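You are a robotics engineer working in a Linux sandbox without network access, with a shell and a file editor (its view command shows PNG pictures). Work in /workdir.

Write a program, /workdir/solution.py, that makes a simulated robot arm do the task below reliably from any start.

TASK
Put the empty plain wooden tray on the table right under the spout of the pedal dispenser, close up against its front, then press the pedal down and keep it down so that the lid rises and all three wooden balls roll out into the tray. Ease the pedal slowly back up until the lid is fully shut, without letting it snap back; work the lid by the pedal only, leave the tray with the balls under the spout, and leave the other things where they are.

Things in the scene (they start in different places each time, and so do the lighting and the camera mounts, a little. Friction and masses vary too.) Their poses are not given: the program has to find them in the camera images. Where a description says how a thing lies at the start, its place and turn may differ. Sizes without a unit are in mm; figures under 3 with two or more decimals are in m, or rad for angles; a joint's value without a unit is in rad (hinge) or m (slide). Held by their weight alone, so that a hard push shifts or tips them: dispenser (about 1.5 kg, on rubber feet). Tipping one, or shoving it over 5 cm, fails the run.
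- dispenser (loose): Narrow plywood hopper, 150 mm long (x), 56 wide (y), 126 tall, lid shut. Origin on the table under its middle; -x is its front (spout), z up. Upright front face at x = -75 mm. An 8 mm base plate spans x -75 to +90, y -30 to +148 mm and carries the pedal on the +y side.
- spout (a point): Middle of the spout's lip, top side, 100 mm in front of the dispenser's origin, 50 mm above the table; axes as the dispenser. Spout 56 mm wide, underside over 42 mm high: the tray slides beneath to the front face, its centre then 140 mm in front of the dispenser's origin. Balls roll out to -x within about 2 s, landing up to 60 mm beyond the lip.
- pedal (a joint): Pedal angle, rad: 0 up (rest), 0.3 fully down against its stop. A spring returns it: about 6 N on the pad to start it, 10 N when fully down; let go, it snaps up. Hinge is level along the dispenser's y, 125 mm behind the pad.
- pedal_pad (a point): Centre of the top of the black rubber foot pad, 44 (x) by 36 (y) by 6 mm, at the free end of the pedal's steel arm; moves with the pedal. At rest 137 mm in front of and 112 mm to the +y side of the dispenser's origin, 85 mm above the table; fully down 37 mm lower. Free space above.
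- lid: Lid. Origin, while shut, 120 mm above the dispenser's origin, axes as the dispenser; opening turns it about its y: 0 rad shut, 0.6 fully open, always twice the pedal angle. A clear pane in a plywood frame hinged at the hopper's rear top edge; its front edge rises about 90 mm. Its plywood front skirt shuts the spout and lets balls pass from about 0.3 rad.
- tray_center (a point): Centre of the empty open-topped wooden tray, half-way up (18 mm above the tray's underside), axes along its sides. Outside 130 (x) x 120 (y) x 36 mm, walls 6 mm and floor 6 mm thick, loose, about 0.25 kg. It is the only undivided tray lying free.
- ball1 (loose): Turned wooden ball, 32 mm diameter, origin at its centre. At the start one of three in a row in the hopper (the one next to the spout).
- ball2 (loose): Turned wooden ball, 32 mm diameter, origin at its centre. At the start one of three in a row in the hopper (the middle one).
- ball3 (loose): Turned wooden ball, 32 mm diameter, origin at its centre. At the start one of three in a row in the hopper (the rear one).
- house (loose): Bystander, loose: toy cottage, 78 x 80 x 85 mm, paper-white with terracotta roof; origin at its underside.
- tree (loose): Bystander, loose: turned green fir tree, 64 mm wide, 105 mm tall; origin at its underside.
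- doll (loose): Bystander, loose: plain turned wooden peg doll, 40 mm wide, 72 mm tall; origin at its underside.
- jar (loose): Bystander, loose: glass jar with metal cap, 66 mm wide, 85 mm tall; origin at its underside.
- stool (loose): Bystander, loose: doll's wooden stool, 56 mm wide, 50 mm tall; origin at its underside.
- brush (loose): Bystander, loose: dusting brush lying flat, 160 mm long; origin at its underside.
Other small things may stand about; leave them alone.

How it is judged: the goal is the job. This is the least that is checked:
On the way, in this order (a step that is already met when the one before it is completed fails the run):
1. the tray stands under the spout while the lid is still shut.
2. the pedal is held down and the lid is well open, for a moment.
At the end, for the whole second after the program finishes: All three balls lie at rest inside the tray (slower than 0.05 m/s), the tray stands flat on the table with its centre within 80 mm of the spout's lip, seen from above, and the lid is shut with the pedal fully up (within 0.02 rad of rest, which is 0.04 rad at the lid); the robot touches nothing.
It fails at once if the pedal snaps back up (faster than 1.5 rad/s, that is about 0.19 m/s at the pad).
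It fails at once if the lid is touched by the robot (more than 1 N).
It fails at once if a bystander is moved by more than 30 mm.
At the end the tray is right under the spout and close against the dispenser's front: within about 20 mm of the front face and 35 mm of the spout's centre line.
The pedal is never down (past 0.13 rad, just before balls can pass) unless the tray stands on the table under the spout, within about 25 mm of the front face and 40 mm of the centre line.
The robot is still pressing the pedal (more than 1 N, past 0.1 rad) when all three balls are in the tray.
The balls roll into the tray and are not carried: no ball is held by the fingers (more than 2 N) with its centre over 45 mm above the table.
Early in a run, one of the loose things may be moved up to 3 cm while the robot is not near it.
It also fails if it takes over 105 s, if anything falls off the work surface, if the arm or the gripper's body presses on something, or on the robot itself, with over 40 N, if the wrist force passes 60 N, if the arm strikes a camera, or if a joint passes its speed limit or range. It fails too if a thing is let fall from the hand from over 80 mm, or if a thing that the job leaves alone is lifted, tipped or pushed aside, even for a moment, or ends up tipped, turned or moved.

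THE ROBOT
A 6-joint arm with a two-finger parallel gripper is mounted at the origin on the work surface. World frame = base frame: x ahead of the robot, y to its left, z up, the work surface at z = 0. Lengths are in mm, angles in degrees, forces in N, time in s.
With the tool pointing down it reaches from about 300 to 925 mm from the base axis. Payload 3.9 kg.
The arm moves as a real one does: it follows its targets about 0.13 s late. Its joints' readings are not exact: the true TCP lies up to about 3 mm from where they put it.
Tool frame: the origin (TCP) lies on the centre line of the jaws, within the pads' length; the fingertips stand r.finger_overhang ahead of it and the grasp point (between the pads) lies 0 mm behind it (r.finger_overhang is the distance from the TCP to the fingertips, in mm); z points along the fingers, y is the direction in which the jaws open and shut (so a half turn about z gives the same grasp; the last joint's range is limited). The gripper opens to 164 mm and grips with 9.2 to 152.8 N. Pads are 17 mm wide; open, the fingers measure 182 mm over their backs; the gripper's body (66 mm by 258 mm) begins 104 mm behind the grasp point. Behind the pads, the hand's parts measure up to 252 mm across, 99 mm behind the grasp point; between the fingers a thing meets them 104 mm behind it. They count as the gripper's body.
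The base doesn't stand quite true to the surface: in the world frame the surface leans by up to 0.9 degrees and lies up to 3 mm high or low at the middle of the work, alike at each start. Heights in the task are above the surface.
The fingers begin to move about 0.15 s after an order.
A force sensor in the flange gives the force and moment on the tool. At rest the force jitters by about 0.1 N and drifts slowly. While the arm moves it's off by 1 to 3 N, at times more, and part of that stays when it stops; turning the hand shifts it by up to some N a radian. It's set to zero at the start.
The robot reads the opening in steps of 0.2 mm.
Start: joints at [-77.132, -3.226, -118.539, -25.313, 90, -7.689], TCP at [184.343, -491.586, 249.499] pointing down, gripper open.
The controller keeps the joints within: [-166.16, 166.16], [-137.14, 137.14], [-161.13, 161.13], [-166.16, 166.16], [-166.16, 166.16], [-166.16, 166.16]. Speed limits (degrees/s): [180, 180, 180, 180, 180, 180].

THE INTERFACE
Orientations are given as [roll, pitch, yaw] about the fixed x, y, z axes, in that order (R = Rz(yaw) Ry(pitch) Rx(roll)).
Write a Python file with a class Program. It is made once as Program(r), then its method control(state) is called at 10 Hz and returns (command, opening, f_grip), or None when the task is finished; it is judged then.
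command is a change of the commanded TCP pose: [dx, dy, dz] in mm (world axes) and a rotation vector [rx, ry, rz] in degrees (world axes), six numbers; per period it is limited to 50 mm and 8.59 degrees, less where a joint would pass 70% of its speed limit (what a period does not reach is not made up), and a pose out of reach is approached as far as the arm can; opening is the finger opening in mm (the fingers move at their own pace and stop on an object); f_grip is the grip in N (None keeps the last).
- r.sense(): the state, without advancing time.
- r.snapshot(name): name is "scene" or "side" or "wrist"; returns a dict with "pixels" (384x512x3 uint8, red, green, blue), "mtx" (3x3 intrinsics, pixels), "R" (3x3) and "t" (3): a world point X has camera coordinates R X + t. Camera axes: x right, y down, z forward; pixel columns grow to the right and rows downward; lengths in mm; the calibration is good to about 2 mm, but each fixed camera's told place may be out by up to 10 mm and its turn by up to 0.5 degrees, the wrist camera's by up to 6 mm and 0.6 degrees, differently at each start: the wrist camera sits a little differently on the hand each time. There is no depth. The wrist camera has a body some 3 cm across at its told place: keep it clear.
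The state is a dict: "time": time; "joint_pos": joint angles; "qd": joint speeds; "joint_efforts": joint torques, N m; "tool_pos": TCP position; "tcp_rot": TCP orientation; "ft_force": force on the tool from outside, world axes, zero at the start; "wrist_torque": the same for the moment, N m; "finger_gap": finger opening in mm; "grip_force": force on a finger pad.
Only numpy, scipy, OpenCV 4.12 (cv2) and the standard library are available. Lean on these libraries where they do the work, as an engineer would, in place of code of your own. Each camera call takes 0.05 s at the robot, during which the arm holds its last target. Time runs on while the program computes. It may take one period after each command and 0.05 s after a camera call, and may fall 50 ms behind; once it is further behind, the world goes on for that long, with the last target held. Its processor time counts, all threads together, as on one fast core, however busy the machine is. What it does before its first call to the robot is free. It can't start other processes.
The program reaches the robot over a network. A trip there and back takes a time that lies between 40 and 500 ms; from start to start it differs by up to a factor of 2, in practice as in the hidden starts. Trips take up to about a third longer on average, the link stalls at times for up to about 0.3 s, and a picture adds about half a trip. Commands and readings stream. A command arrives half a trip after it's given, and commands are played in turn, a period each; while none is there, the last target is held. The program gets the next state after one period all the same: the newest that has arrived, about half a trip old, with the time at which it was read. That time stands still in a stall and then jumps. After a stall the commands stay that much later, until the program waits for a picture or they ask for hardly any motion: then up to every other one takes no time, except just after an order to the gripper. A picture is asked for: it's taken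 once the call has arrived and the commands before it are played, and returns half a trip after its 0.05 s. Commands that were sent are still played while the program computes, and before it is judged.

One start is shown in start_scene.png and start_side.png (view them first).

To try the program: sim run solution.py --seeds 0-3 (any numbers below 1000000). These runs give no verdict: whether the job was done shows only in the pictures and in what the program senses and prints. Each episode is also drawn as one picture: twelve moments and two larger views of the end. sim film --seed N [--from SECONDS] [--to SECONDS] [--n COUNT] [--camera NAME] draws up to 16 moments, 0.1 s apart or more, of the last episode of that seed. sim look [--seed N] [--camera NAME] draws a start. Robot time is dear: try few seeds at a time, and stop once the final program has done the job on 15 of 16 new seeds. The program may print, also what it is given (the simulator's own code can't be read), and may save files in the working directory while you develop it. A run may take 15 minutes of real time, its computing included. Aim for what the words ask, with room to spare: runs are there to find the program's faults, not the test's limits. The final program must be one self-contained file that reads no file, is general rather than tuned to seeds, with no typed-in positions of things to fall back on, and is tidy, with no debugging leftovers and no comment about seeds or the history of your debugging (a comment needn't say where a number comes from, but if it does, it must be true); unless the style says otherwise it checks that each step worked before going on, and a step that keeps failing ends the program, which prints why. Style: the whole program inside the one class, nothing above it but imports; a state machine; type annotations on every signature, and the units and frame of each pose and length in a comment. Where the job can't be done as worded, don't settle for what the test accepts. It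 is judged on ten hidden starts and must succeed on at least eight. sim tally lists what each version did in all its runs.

View /workdir/start_scene.png

View /workdir/start_side.png

```bash
cd /workdir; ls -la; sim --help; sim run --help; sim look --help; sim film --help; nproc; python3 -c "import cv2,scipy,numpy;print(cv2.__version__,scipy.__version__,numpy.__version__)"
```

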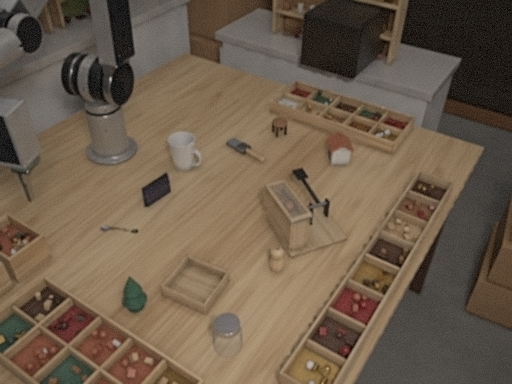

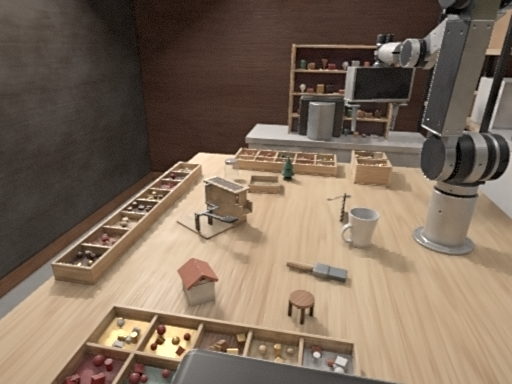

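```text
total 604
drwxr-xr-x  3 agent agent   4096 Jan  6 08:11 .
drwxr-xr-x 23 root  root    4096 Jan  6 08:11 ..
drwxr-xr-x  2 agent agent   4096 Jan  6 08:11 pics
-rw-r--r--  1 agent agent 317158 Jan  1  1970 start_scene.png
-rw-r--r--  1 agent agent 286361 Jan  1  1970 start_side.png
usage: sim [-h] {run,look,film,tally} ...

positional arguments:
  {run,look,film,tally}

options:
  -h, --help            show this help message and exit
usage: sim run [-h] [--seeds SEEDS] [--film] program

positional arguments:
  program

options:
  -h, --help     show this help message and exit
  --seeds SEEDS
  --film
usage: sim look [-h] [--seed SEED] [--camera CAMERA]

options:
  -h, --help       show this help message and exit
  --seed SEED
  --camera CAMERA
usage: sim film [-h] [--seed SEED] [--from START] [--to STOP] [--n N]
                [--camera CAMERA]

options:
  -h, --help       show this help message and exit
  --seed SEED
  --from START
  --to STOP
  --n N
  --camera CAMERA
4
4.12.0 1.16.1 2.3.5
```

```bash
cd /workdir; for s in 0 1 2 3 4 5; do sim look --seed $s; done; sim look --seed 0 --camera wrist; ls -la pics
```

```text
picture: /workdir/pics/look_1.png
picture: /workdir/pics/look_2.png
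picture: /workdir/pics/look_3.png
picture: /workdir/pics/look_4.png
picture: /workdir/pics/look_5.png
picture: /workdir/pics/look_6.png
picture: /workdir/pics/look_7.png
total 2268
drwxr-xr-x 2 agent agent   4096 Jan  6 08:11 .
drwxr-xr-x 3 agent agent   4096 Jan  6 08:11 ..
-rw-r--r-- 1 agent agent 330324 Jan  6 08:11 look_1.png
-rw-r--r-- 1 agent agent 335629 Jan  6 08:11 look_2.png
-rw-r--r-- 1 agent agent 334122 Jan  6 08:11 look_3.png
-rw-r--r-- 1 agent agent 328826 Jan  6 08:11 look_4.png
-rw-r--r-- 1 agent agent 332465 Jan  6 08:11 look_5.png
-rw-r--r-- 1 agent agent 335535 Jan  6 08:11 look_6.png
-rw-r--r-- 1 agent agent 304766 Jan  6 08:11 look_7.png
```

```bash
cd /workdir; python3 -c "
import cv2,numpy as np
im=[cv2.imread(f'pics/look_{i}.png') for i in range(1,8)]
print([i.shape for i in im])
cv2.imwrite('m.png',np.vstack([np.hstack(im[:3]),np.hstack(im[3:6])]))"
```

View /workdir/m.png

View /workdir/pics/look_7.png

```text
[(384, 512, 3), (384, 512, 3), (384, 512, 3), (384, 512, 3), (384, 512, 3), (384, 512, 3), (384, 512, 3)]
```

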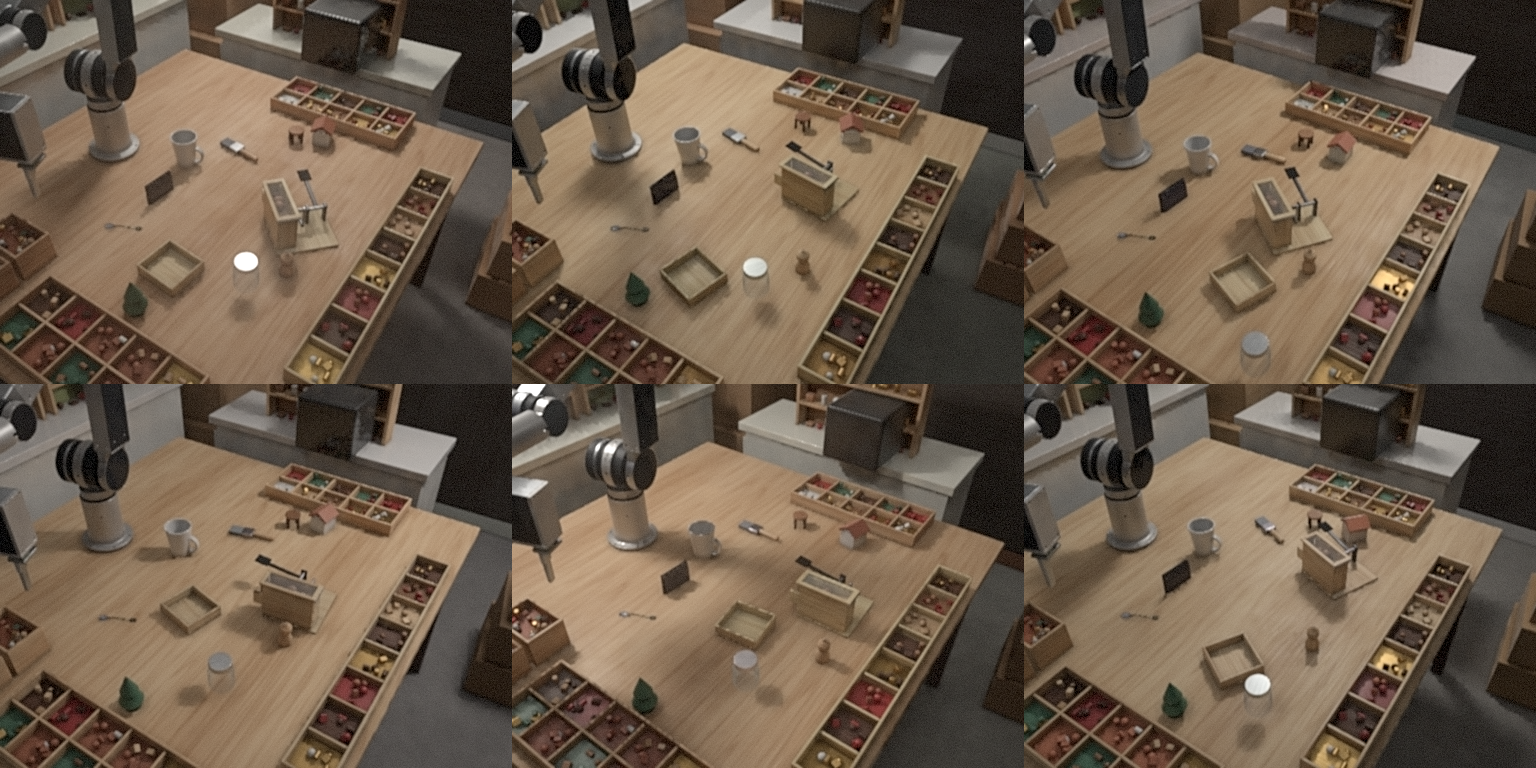

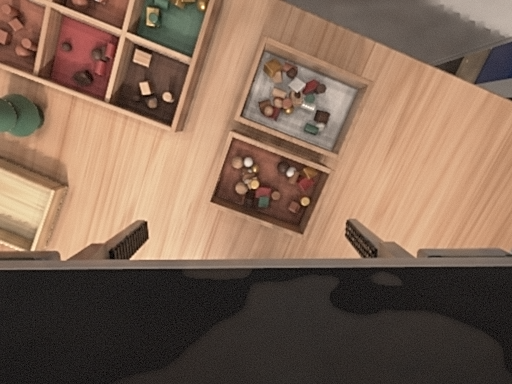

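```bash
cd /workdir; mkdir -p data; cat > probe.py <<'E'
import numpy as np, pickle, time
class Program:
    def __init__(s,r):
        s.r=r
        print([a for a in dir(r) if not a.startswith('_')], r.finger_overhang)
    def control(s,st):
        print(st)
        d={n:s.r.snapshot(n) for n in ('scene','side','wrist')}
        d['st']=s.r.sense()
        for n in ('scene','side','wrist'):
            c=d[n];print(n,c['mtx'],c['R'],-c['R'].T@c['t'])
        pickle.dump(d,open('/workdir/data/p0.pkl','wb'))
        return None
E
sim run probe.py --seeds 0
```

```text
seed 0: ran (2.6 s)
  peaks (forces smoothed over 0.04 s; joint_speed as a share of its limit): {'wrist_N': 0.05, 'joint_speed': 0.0}
  printed:
    ['PlanningError', 'finger_overhang', 'sense', 'snapshot'] 11.0
    {'time': 0.0, 'joint_pos': array([ -77.13304562,   -3.22274606, -118.539619  ,  -25.28826556,
             90.00048251,   -7.69335059]), 'qd': array([ 0.04208672, -0.06057371, -0.08802344, -0.07739385, -0.0886276 ,
           -0.02070816]), 'joint_efforts': array([-1.90374054e-01, -3.12199079e+01,  3.32418478e+01, -7.85322619e+00,
           -4.47382758e-02,  2.08665725e-02]), 'tool_pos': array([ 184.30268773, -491.4606506 ,  249.37108775]), 'tcp_rot': array([-1.79995692e+02,  2.82852800e-02, -6.94396941e+01]), 'ft_force': array([0., 0., 0.]), 'wrist_torque': array([-5.33934054e-05, -7.51262272e-04,  4.54446361e-04]), 'grip_force': 0.0, 'finger_gap': 164.052}
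    scene [[506.00621652   0.         253.48336438]
     [  0.         506.00621652 194.78770928]
     [  0.           0.           1.        ]] [[ 0.83619497  0.54830034  0.01202971]
     [ 0.36411833 -0.53863507 -0.75979609]
     [-0.41011683  0.6397179  -0.65005014]] [1182.5443549  -943.43468767 1032.54691387]
    side [[341.23150783   0.         252.1223989 ]
     [  0.         341.23150783 193.3865818 ]
     [  0.           0.           1.        ]] [[-0.98405986 -0.17755475 -0.01002483]
     [-0.06125049  0.39131096 -0.9182179 ]
     [ 0.16695677 -0.90296736 -0.39594872]] [ 410.66234877 1026.42976018  544.54274379]
    wrist [[292.67184243   0.         258.15310131]
     [  0.         292.67184243 193.06119172]
     [  0.           0.           1.        ]] [[-9.36268882e-01 -3.51284162e-01 -1.31709404e-04]
     [-3.41490591e-01  9.10078277e-01  2.34822714e-01]
     [-8.23696346e-02  2.19902178e-01 -9.72038207e-01]] [ 203.19316691 -572.17530339  470.71839789]
1 run
```

```bash
cd /workdir; cat > probe.py <<'E'
import numpy as np, pickle, time
from scipy.spatial.transform import Rotation as Ro
def rot(yaw,tilt=0): return Ro.from_euler('xyz',[180,tilt,yaw],degrees=True)
class Program:
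    def __init__(s,r):
        s.r=r; s.g=None
    def move(s,p,R,op=164):
        d=np.array(p,float)-s.p; rv=(R*s.R.inv()).as_rotvec(degrees=True)
        n=int(max(np.linalg.norm(d)/22,np.linalg.norm(rv)/4,5))+1
        u=np.diff((1-np.cos(np.linspace(0,np.pi,n+1)))/2)
        for k in u: yield (np.r_[d*k,rv*k],op,None)
        s.p=np.array(p,float); s.R=R
        for k in range(6): yield (np.zeros(6),op,None)
    def run(s):
        out=[]
        for p,y,t,op in [((560,-40,400),0,0,164),((620,20,230),0,0,164),((620,20,170),0,0,0),((660,100,190),-90,0,120),((660,-20,190),90,0,164),((480,40,150),0,-35,164),((560,-280,150),0,0,164)]:
            yield from s.move(p,rot(y,t),op)
            d={n:s.r.snapshot(n) for n in ('wrist','scene','side')}
            d['st']=s.r.sense(); out.append(d)
            print(d['st']['time'],d['st']['tool_pos'],d['st']['tcp_rot'],d['st']['joint_pos'],d['st']['ft_force'])
        pickle.dump(out,open('/workdir/data/p1.pkl','wb'))
    def control(s,st):
        if s.g is None:
            s.p=st['tool_pos'].copy(); s.R=Ro.from_euler('xyz',st['tcp_rot'],degrees=True); s.g=s.run()
        return next(s.g,None)
E
python3 -c "
import pickle,numpy as np
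d=pickle.load(open('data/p0.pkl','rb'))['scene']
def bp(u,v,z):
    C=-d['R'].T@d['t'];r=d['R'].T@np.linalg.inv(d['mtx'])@[u,v,1];return C+r*(z-C[2])/r[2]
print(bp(281,198,126),bp(305,175,85),bp(170,265,36),bp(185,135,95),bp(160,180,60))
for p in [(50,278),(200,380),(280,378),(418,170),(272,100),(395,145),(30,230)]: print(bp(*p,30))
"
```

```text
[680.46226471 -20.40403554 126.        ] [663.36713841 153.32152021  85.        ] [ 527.9455809  -319.14196808   36.        ] [237.6437479  106.31959435  95.        ] [294.6233318  -88.05308198  60.        ]
[ 299.98580868 -518.35711196   30.        ]
[ 788.5892097  -528.56838307   30.        ]
[ 928.29867109 -430.05614567   30.        ]
[925.56221203 446.77054923  30.        ]
[297.69703287 559.91269776  30.        ]
[810.77979883 539.65047888  30.        ]
[ 115.08452079 -433.73333139   30.        ]
```

```bash
cd /workdir; sim run probe.py --seeds 0; python3 -c "
import pickle,numpy as np,cv2
D=pickle.load(open('data/p1.pkl','rb'))
im=[cv2.resize(d['wrist']['pixels'][:290,:,::-1],None,fx=2,fy=2,interpolation=cv2.INTER_CUBIC) for d in D]
cv2.imwrite('m.png',np.vstack([np.hstack(im[:2]),np.hstack(im[2:4])]))
cv2.imwrite('m2.png',np.vstack([np.hstack(im[4:6]),np.hstack([im[6],cv2.resize(D[2]['side']['pixels'][:290,:,::-1],None,fx=2,fy=2)])]))
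"
```

View /workdir/m.png

View /workdir/m2.png

```text
seed 0: ran (29.71 s)
  peaks (forces smoothed over 0.04 s; joint_speed as a share of its limit): {'wrist_N': 2.25, 'joint_speed': 0.66}
  printed:
    4.5667 [560.04028054 -40.09805708 400.10297601] [ 1.79995658e+02 -2.48608737e-02  3.61908889e-03] [-11.2810876   -2.88669066 -93.15551382  -0.29405305  90.00060688
     -11.28470561] [-8.77650185 -4.1323296  -0.4491443 ]
    7.3667 [620.04623196  19.89732569 230.12104136] [ 1.79996909e+02 -2.74422928e-02  1.50930771e-03] [  -4.66184529   10.69737872 -106.92116338  -27.64614485   89.9991504
       -4.66335406] [-8.85222596 -3.52295678 -0.13200124]
    9.8583 [620.04447681  19.90214506 170.13973802] [ 1.79997588e+02 -2.94275622e-02 -1.81768728e-03] [  -4.66181159   15.3474938  -112.28085306  -37.65787306   89.99998724
       -4.65999329] [-9.31771963 -3.85583745  0.14924407]
    14.0417 [660.05361403  99.92474267 190.1374249 ] [ 1.79998286e+02 -2.76047121e-02 -9.00011001e+01] [   2.58197306   19.27666667 -102.70679622  -31.98050609   89.9725006
       92.58307426] [ 2.75686326 -0.84435309 -0.29497822]
    20.4333 [660.01261196 -20.11930995 190.07690952] [-1.79996784e+02 -2.68896164e-02  9.00028325e+01] [  -7.86315358   18.41927178 -103.96211181  -32.37451797   90.0261965
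      -97.8659884 ] [ -5.4115155  -14.99631705  -0.32737404]
    24.725 [499.51851077  42.30543705 150.22025709] [ 1.79881985e+02 -3.46598973e+01 -1.36011722e-03] [  -4.74241705   39.9051689  -161.05545066 -145.53675038   92.57643343
       -3.90222869] [-7.52729432 -3.86007582 -4.03137223]
    28.2833 [ 579.36901287 -277.73783159  150.16154981] [ 1.79879239e+02  3.56833563e-01 -5.78992645e-03] [ -31.75368578   19.76453569 -109.74003172  -39.26466771   89.70954869
      -31.74766383] [-9.04812935 -3.30023292 -0.23633265]
seed 0 drawn, picture: /workdir/pics/film_2_0.png
1 run
```

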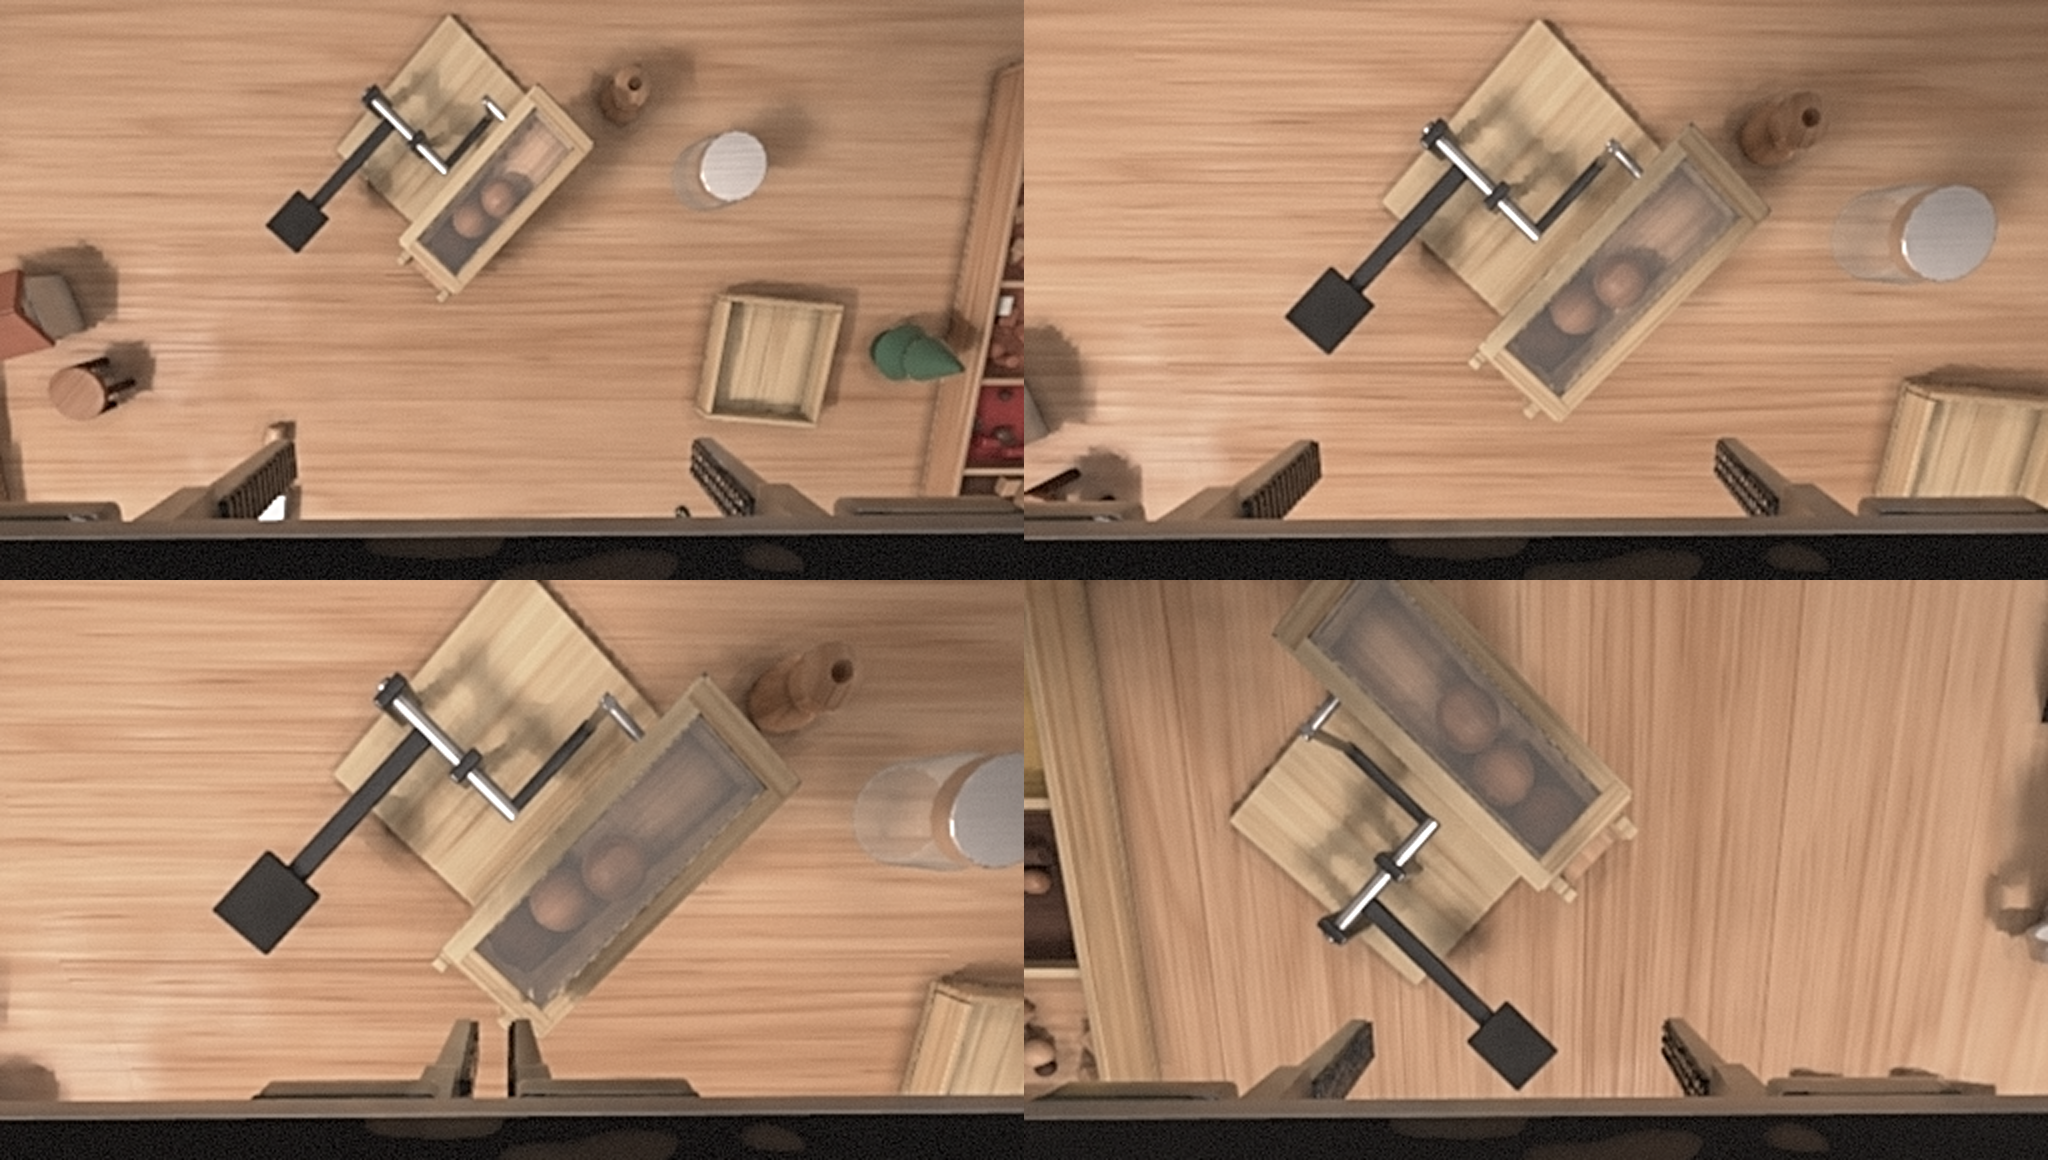

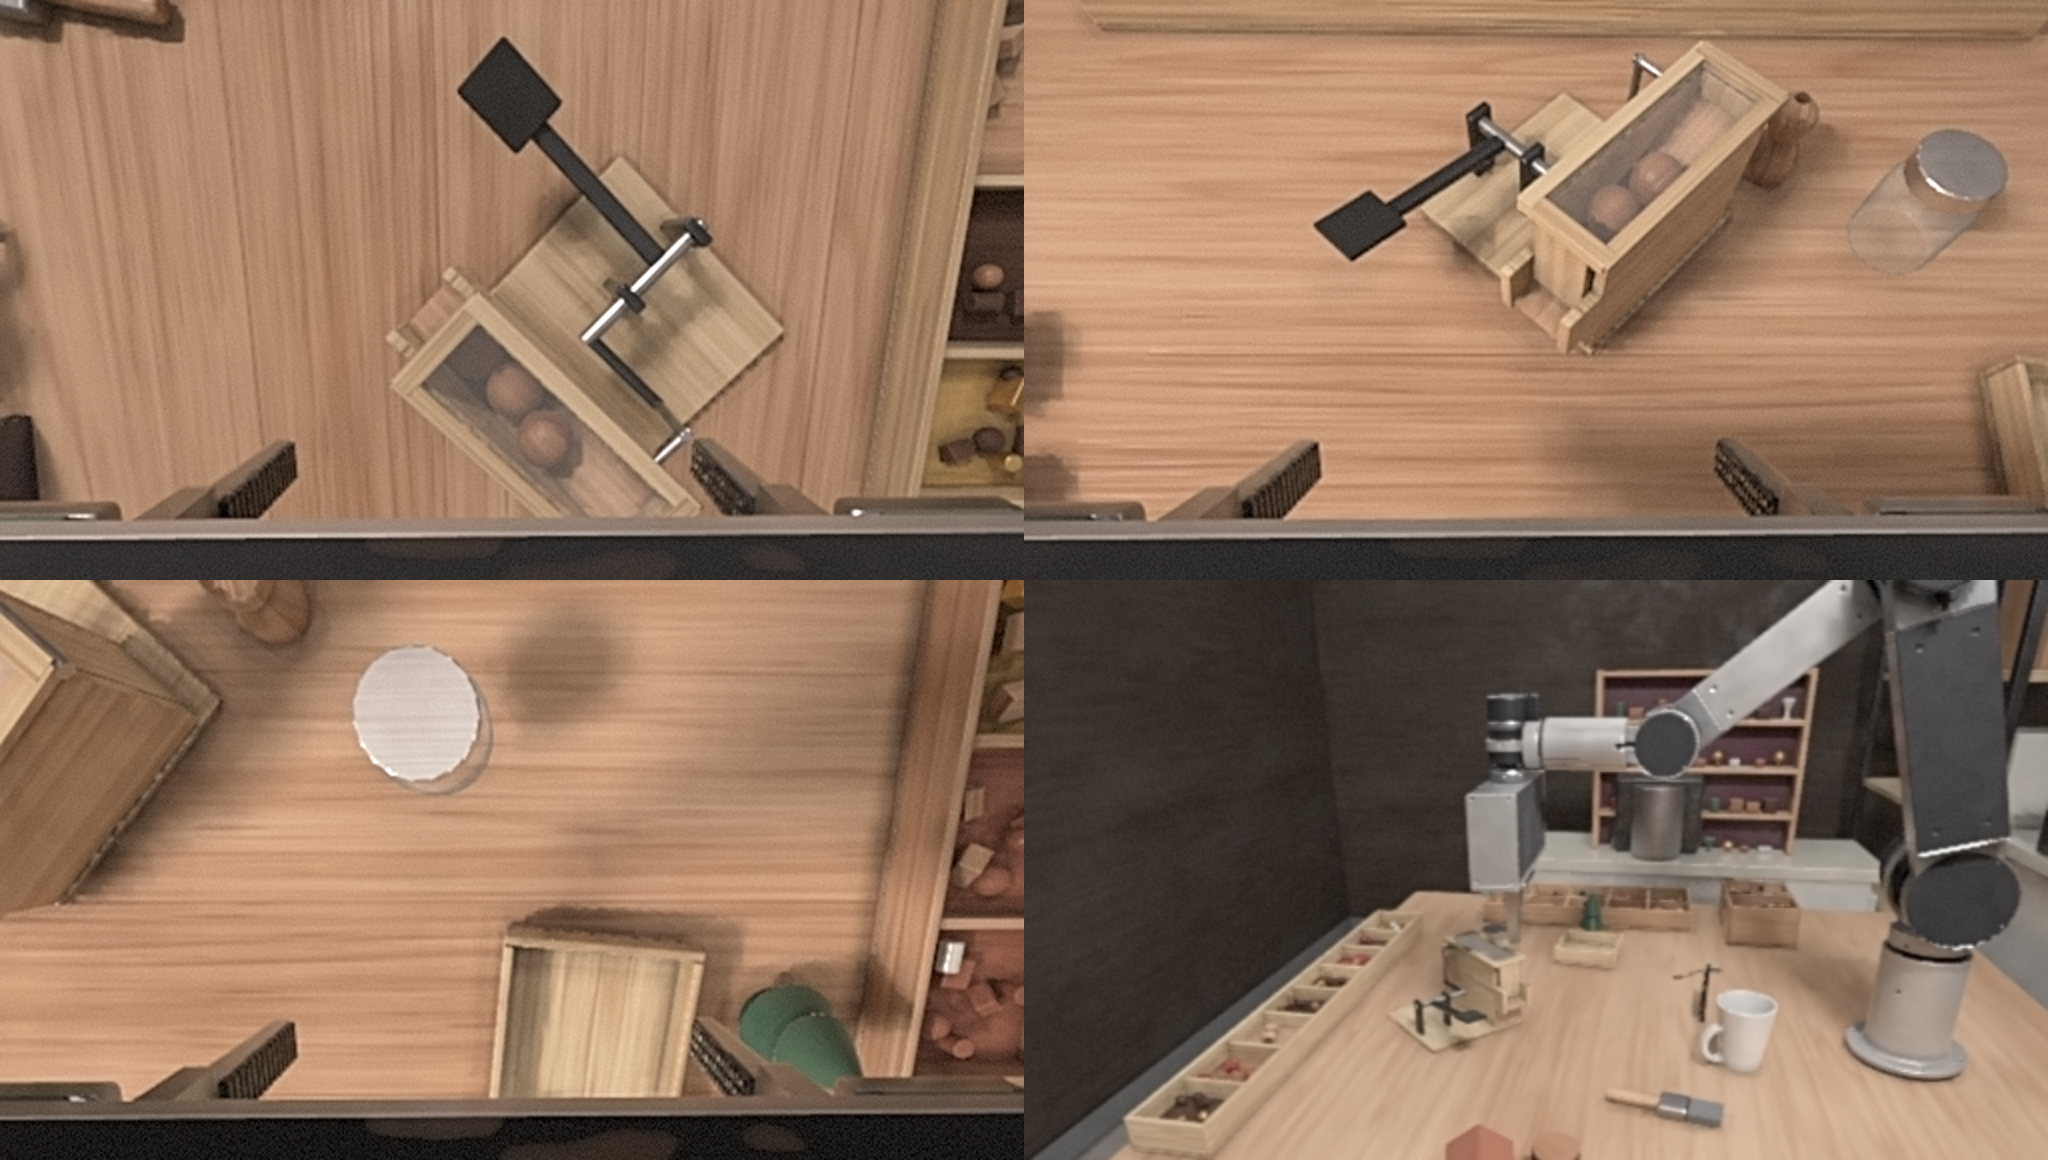

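```bash
cd /workdir; cat > tri.py <<'E'
import pickle,numpy as np
from scipy.optimize import least_squares
from scipy.spatial.transform import Rotation as Ro
np.set_printoptions(precision=1,suppress=True)
D=pickle.load(open('data/p1.pkl','rb'))
off={1:(1024,0),2:(0,580),3:(1024,580),4:(0,0),5:(1024,0)}
O={1:dict(pRp=(1332,265),pRm=(1374,306),pFm=(1329,354),pFp=(1284,315),lRp=(1691,123),lRm=(1771,209),lFm=(1562,421),lFp=(1478,346),bR=(1540,18),bF=(1382,203),sh=(1536,238),iRp=(1685,157),iRm=(1741,218),iFm=(1559,398),iFp=(1501,348)),
2:dict(pRp=(269,850),pRm=(320,896),pFm=(267,954),pFp=(213,909),lRp=(704,675),lRm=(801,783),lFp=(441,947),bF=(333,775),sh=(514,817),iRp=(700,713),iRm=(768,786),iFp=(473,949)),
3:dict(pRm=(1508,1002),pFm=(1558,1049),pFp=(1519,1090),pRp=(1467,1042),lRp=(1272,634),lFp=(1541,889),lFm=(1632,795),bR=(1230,821),bF=(1420,984),sh=(1435,822),iRp=(1307,636),iFp=(1541,859),iFm=(1600,799)),
4:dict(pFp=(503,37),pRp=(562,102),pRm=(517,153),pFm=(457,91),lFp=(477,293),lFm=(391,386),lRp=(699,510),bF=(620,155),bR=(785,330),sh=(585,341),iFp=(479,323),iFm=(422,385)),
5:dict(pRp=(1368,189),pRm=(1407,222),pFm=(1353,261),pFp=(1313,225),lRp=(1704,41),lRm=(1788,93),lFm=(1603,266),lFp=(1519,200),bR=(1565,93),bF=(1420,211),iRp=(1703,59),iRm=(1758,97),iFm=(1606,242),iFp=(1546,197))}
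N=sorted({k for o in O.values() for k in o})
def res(x):
    r=[];P=dict(zip(N,x[12:].reshape(-1,3)))
    Rd=Ro.from_euler('xyz',x[3:6],degrees=True).as_matrix();dR=Ro.from_rotvec(x[9:12],degrees=True).as_matrix()
    for v,o in O.items():
        c=D[v]['wrist']
        for k,uv in o.items():
            X=dR@(c['R']@(Rd@P[k]+x[:3])+c['t'])+x[6:9];p=c['mtx']@X
            r+=list(p[:2]/p[2]-((np.array(uv)-off[v]+.5)/2-.5))
    r+=list(P['bR']-[90,148,8])+list(P['bF']-[-75,148,8])+list((P['pRp']+P['pRm']+P['pFp']+P['pFm'])/4-[-137,112,85])
    r+=[P['lRp'][2]-126,P['lFm'][2]-126,P['lRp'][1]+P['lRm'][1],P['lFp'][1]+P['lFm'][1]]
    return np.r_[r,x[6:9]/10,x[9:12]]
x=np.r_[700,-10,0,0,0,-45,np.zeros(6),np.tile([0,50,80.],len(N))]
s=least_squares(res,x);print(s.x[:6],s.x[6:9],s.x[9:12].round(2).tolist(),np.sqrt(np.mean(s.fun**2)))
for k,p in zip(N,s.x[12:].reshape(-1,3)):print(k,p)
for d in D:
    c=d['wrist'];st=d['st'];Rt=Ro.from_euler('xyz',st['tcp_rot'],degrees=True).as_matrix()
    print(Rt.T@(-c['R'].T@c['t']-st['tool_pos']),Ro.from_matrix(c['R']@Rt).as_euler('xyz',degrees=True).round(2).tolist())
E
python3 tri.py; python3 -c "
import pickle,numpy as np,cv2
D=pickle.load(open('data/p1.pkl','rb'))
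o=[]
for i in (0,1,6):
    p=cv2.GaussianBlur(D[i]['wrist']['pixels'][:260].astype(np.float32),(0,0),0.8)+5
    L=np.log(p); a=L[...,0]-L[...,1]; b=L[...,1]-L[...,2]
    o.append(np.hstack([np.clip((z-np.median(z))*600+128,0,255) for z in (a,b,b-a)]))
cv2.imwrite('m.png',np.vstack(o))
"
```

View /workdir/m.png

```text
[688.6 -35.7   0.6  -0.4  -0.6 -43.6] [ 3.7  3.8 -0.7] [-0.14, -0.59, 0.07] 0.6244487683962318
bF [-75.1 148.3   7.9]
bR [ 89.8 148.4   8. ]
iFm [-70.8 -20.6 127.9]
iFp [-71.1  20.7 127.5]
iRm [ 68.  -21.5 125.7]
iRp [ 68.3  21.2 126.3]
lFm [-80.9 -31.2 126.5]
lFp [-81.   31.1 125. ]
lRm [ 80.3 -30.7 126.1]
lRp [ 80.1  30.5 126. ]
pFm [-157.7   94.7   85.8]
pFp [-157.7  129.4   87.7]
pRm [-115.9   94.6   82. ]
pRp [-115.5  129.1   82.8]
sh [-15.6  49.2  63.7]
[  82.1   10.8 -221.4] [-0.0, 13.56, -90.0]
[  82.1   10.7 -221.6] [-0.0, 13.54, -90.0]
[  82.1   10.7 -221.5] [-0.0, 13.55, -89.99]
[  82.2   10.7 -221.3] [0.0, 13.56, -90.0]
[  82.1   10.7 -221.4] [0.0, 13.56, -90.0]
[  82.1   10.7 -221.4] [-0.0, 13.55, -89.99]
[  82.1   10.6 -221.3] [-0.01, 13.56, -89.99]
[ WARN:0@0.063] global loadsave.cpp:1063 imwrite_ Unsupported depth image for selected encoder is fallbacked to CV_8U.
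```

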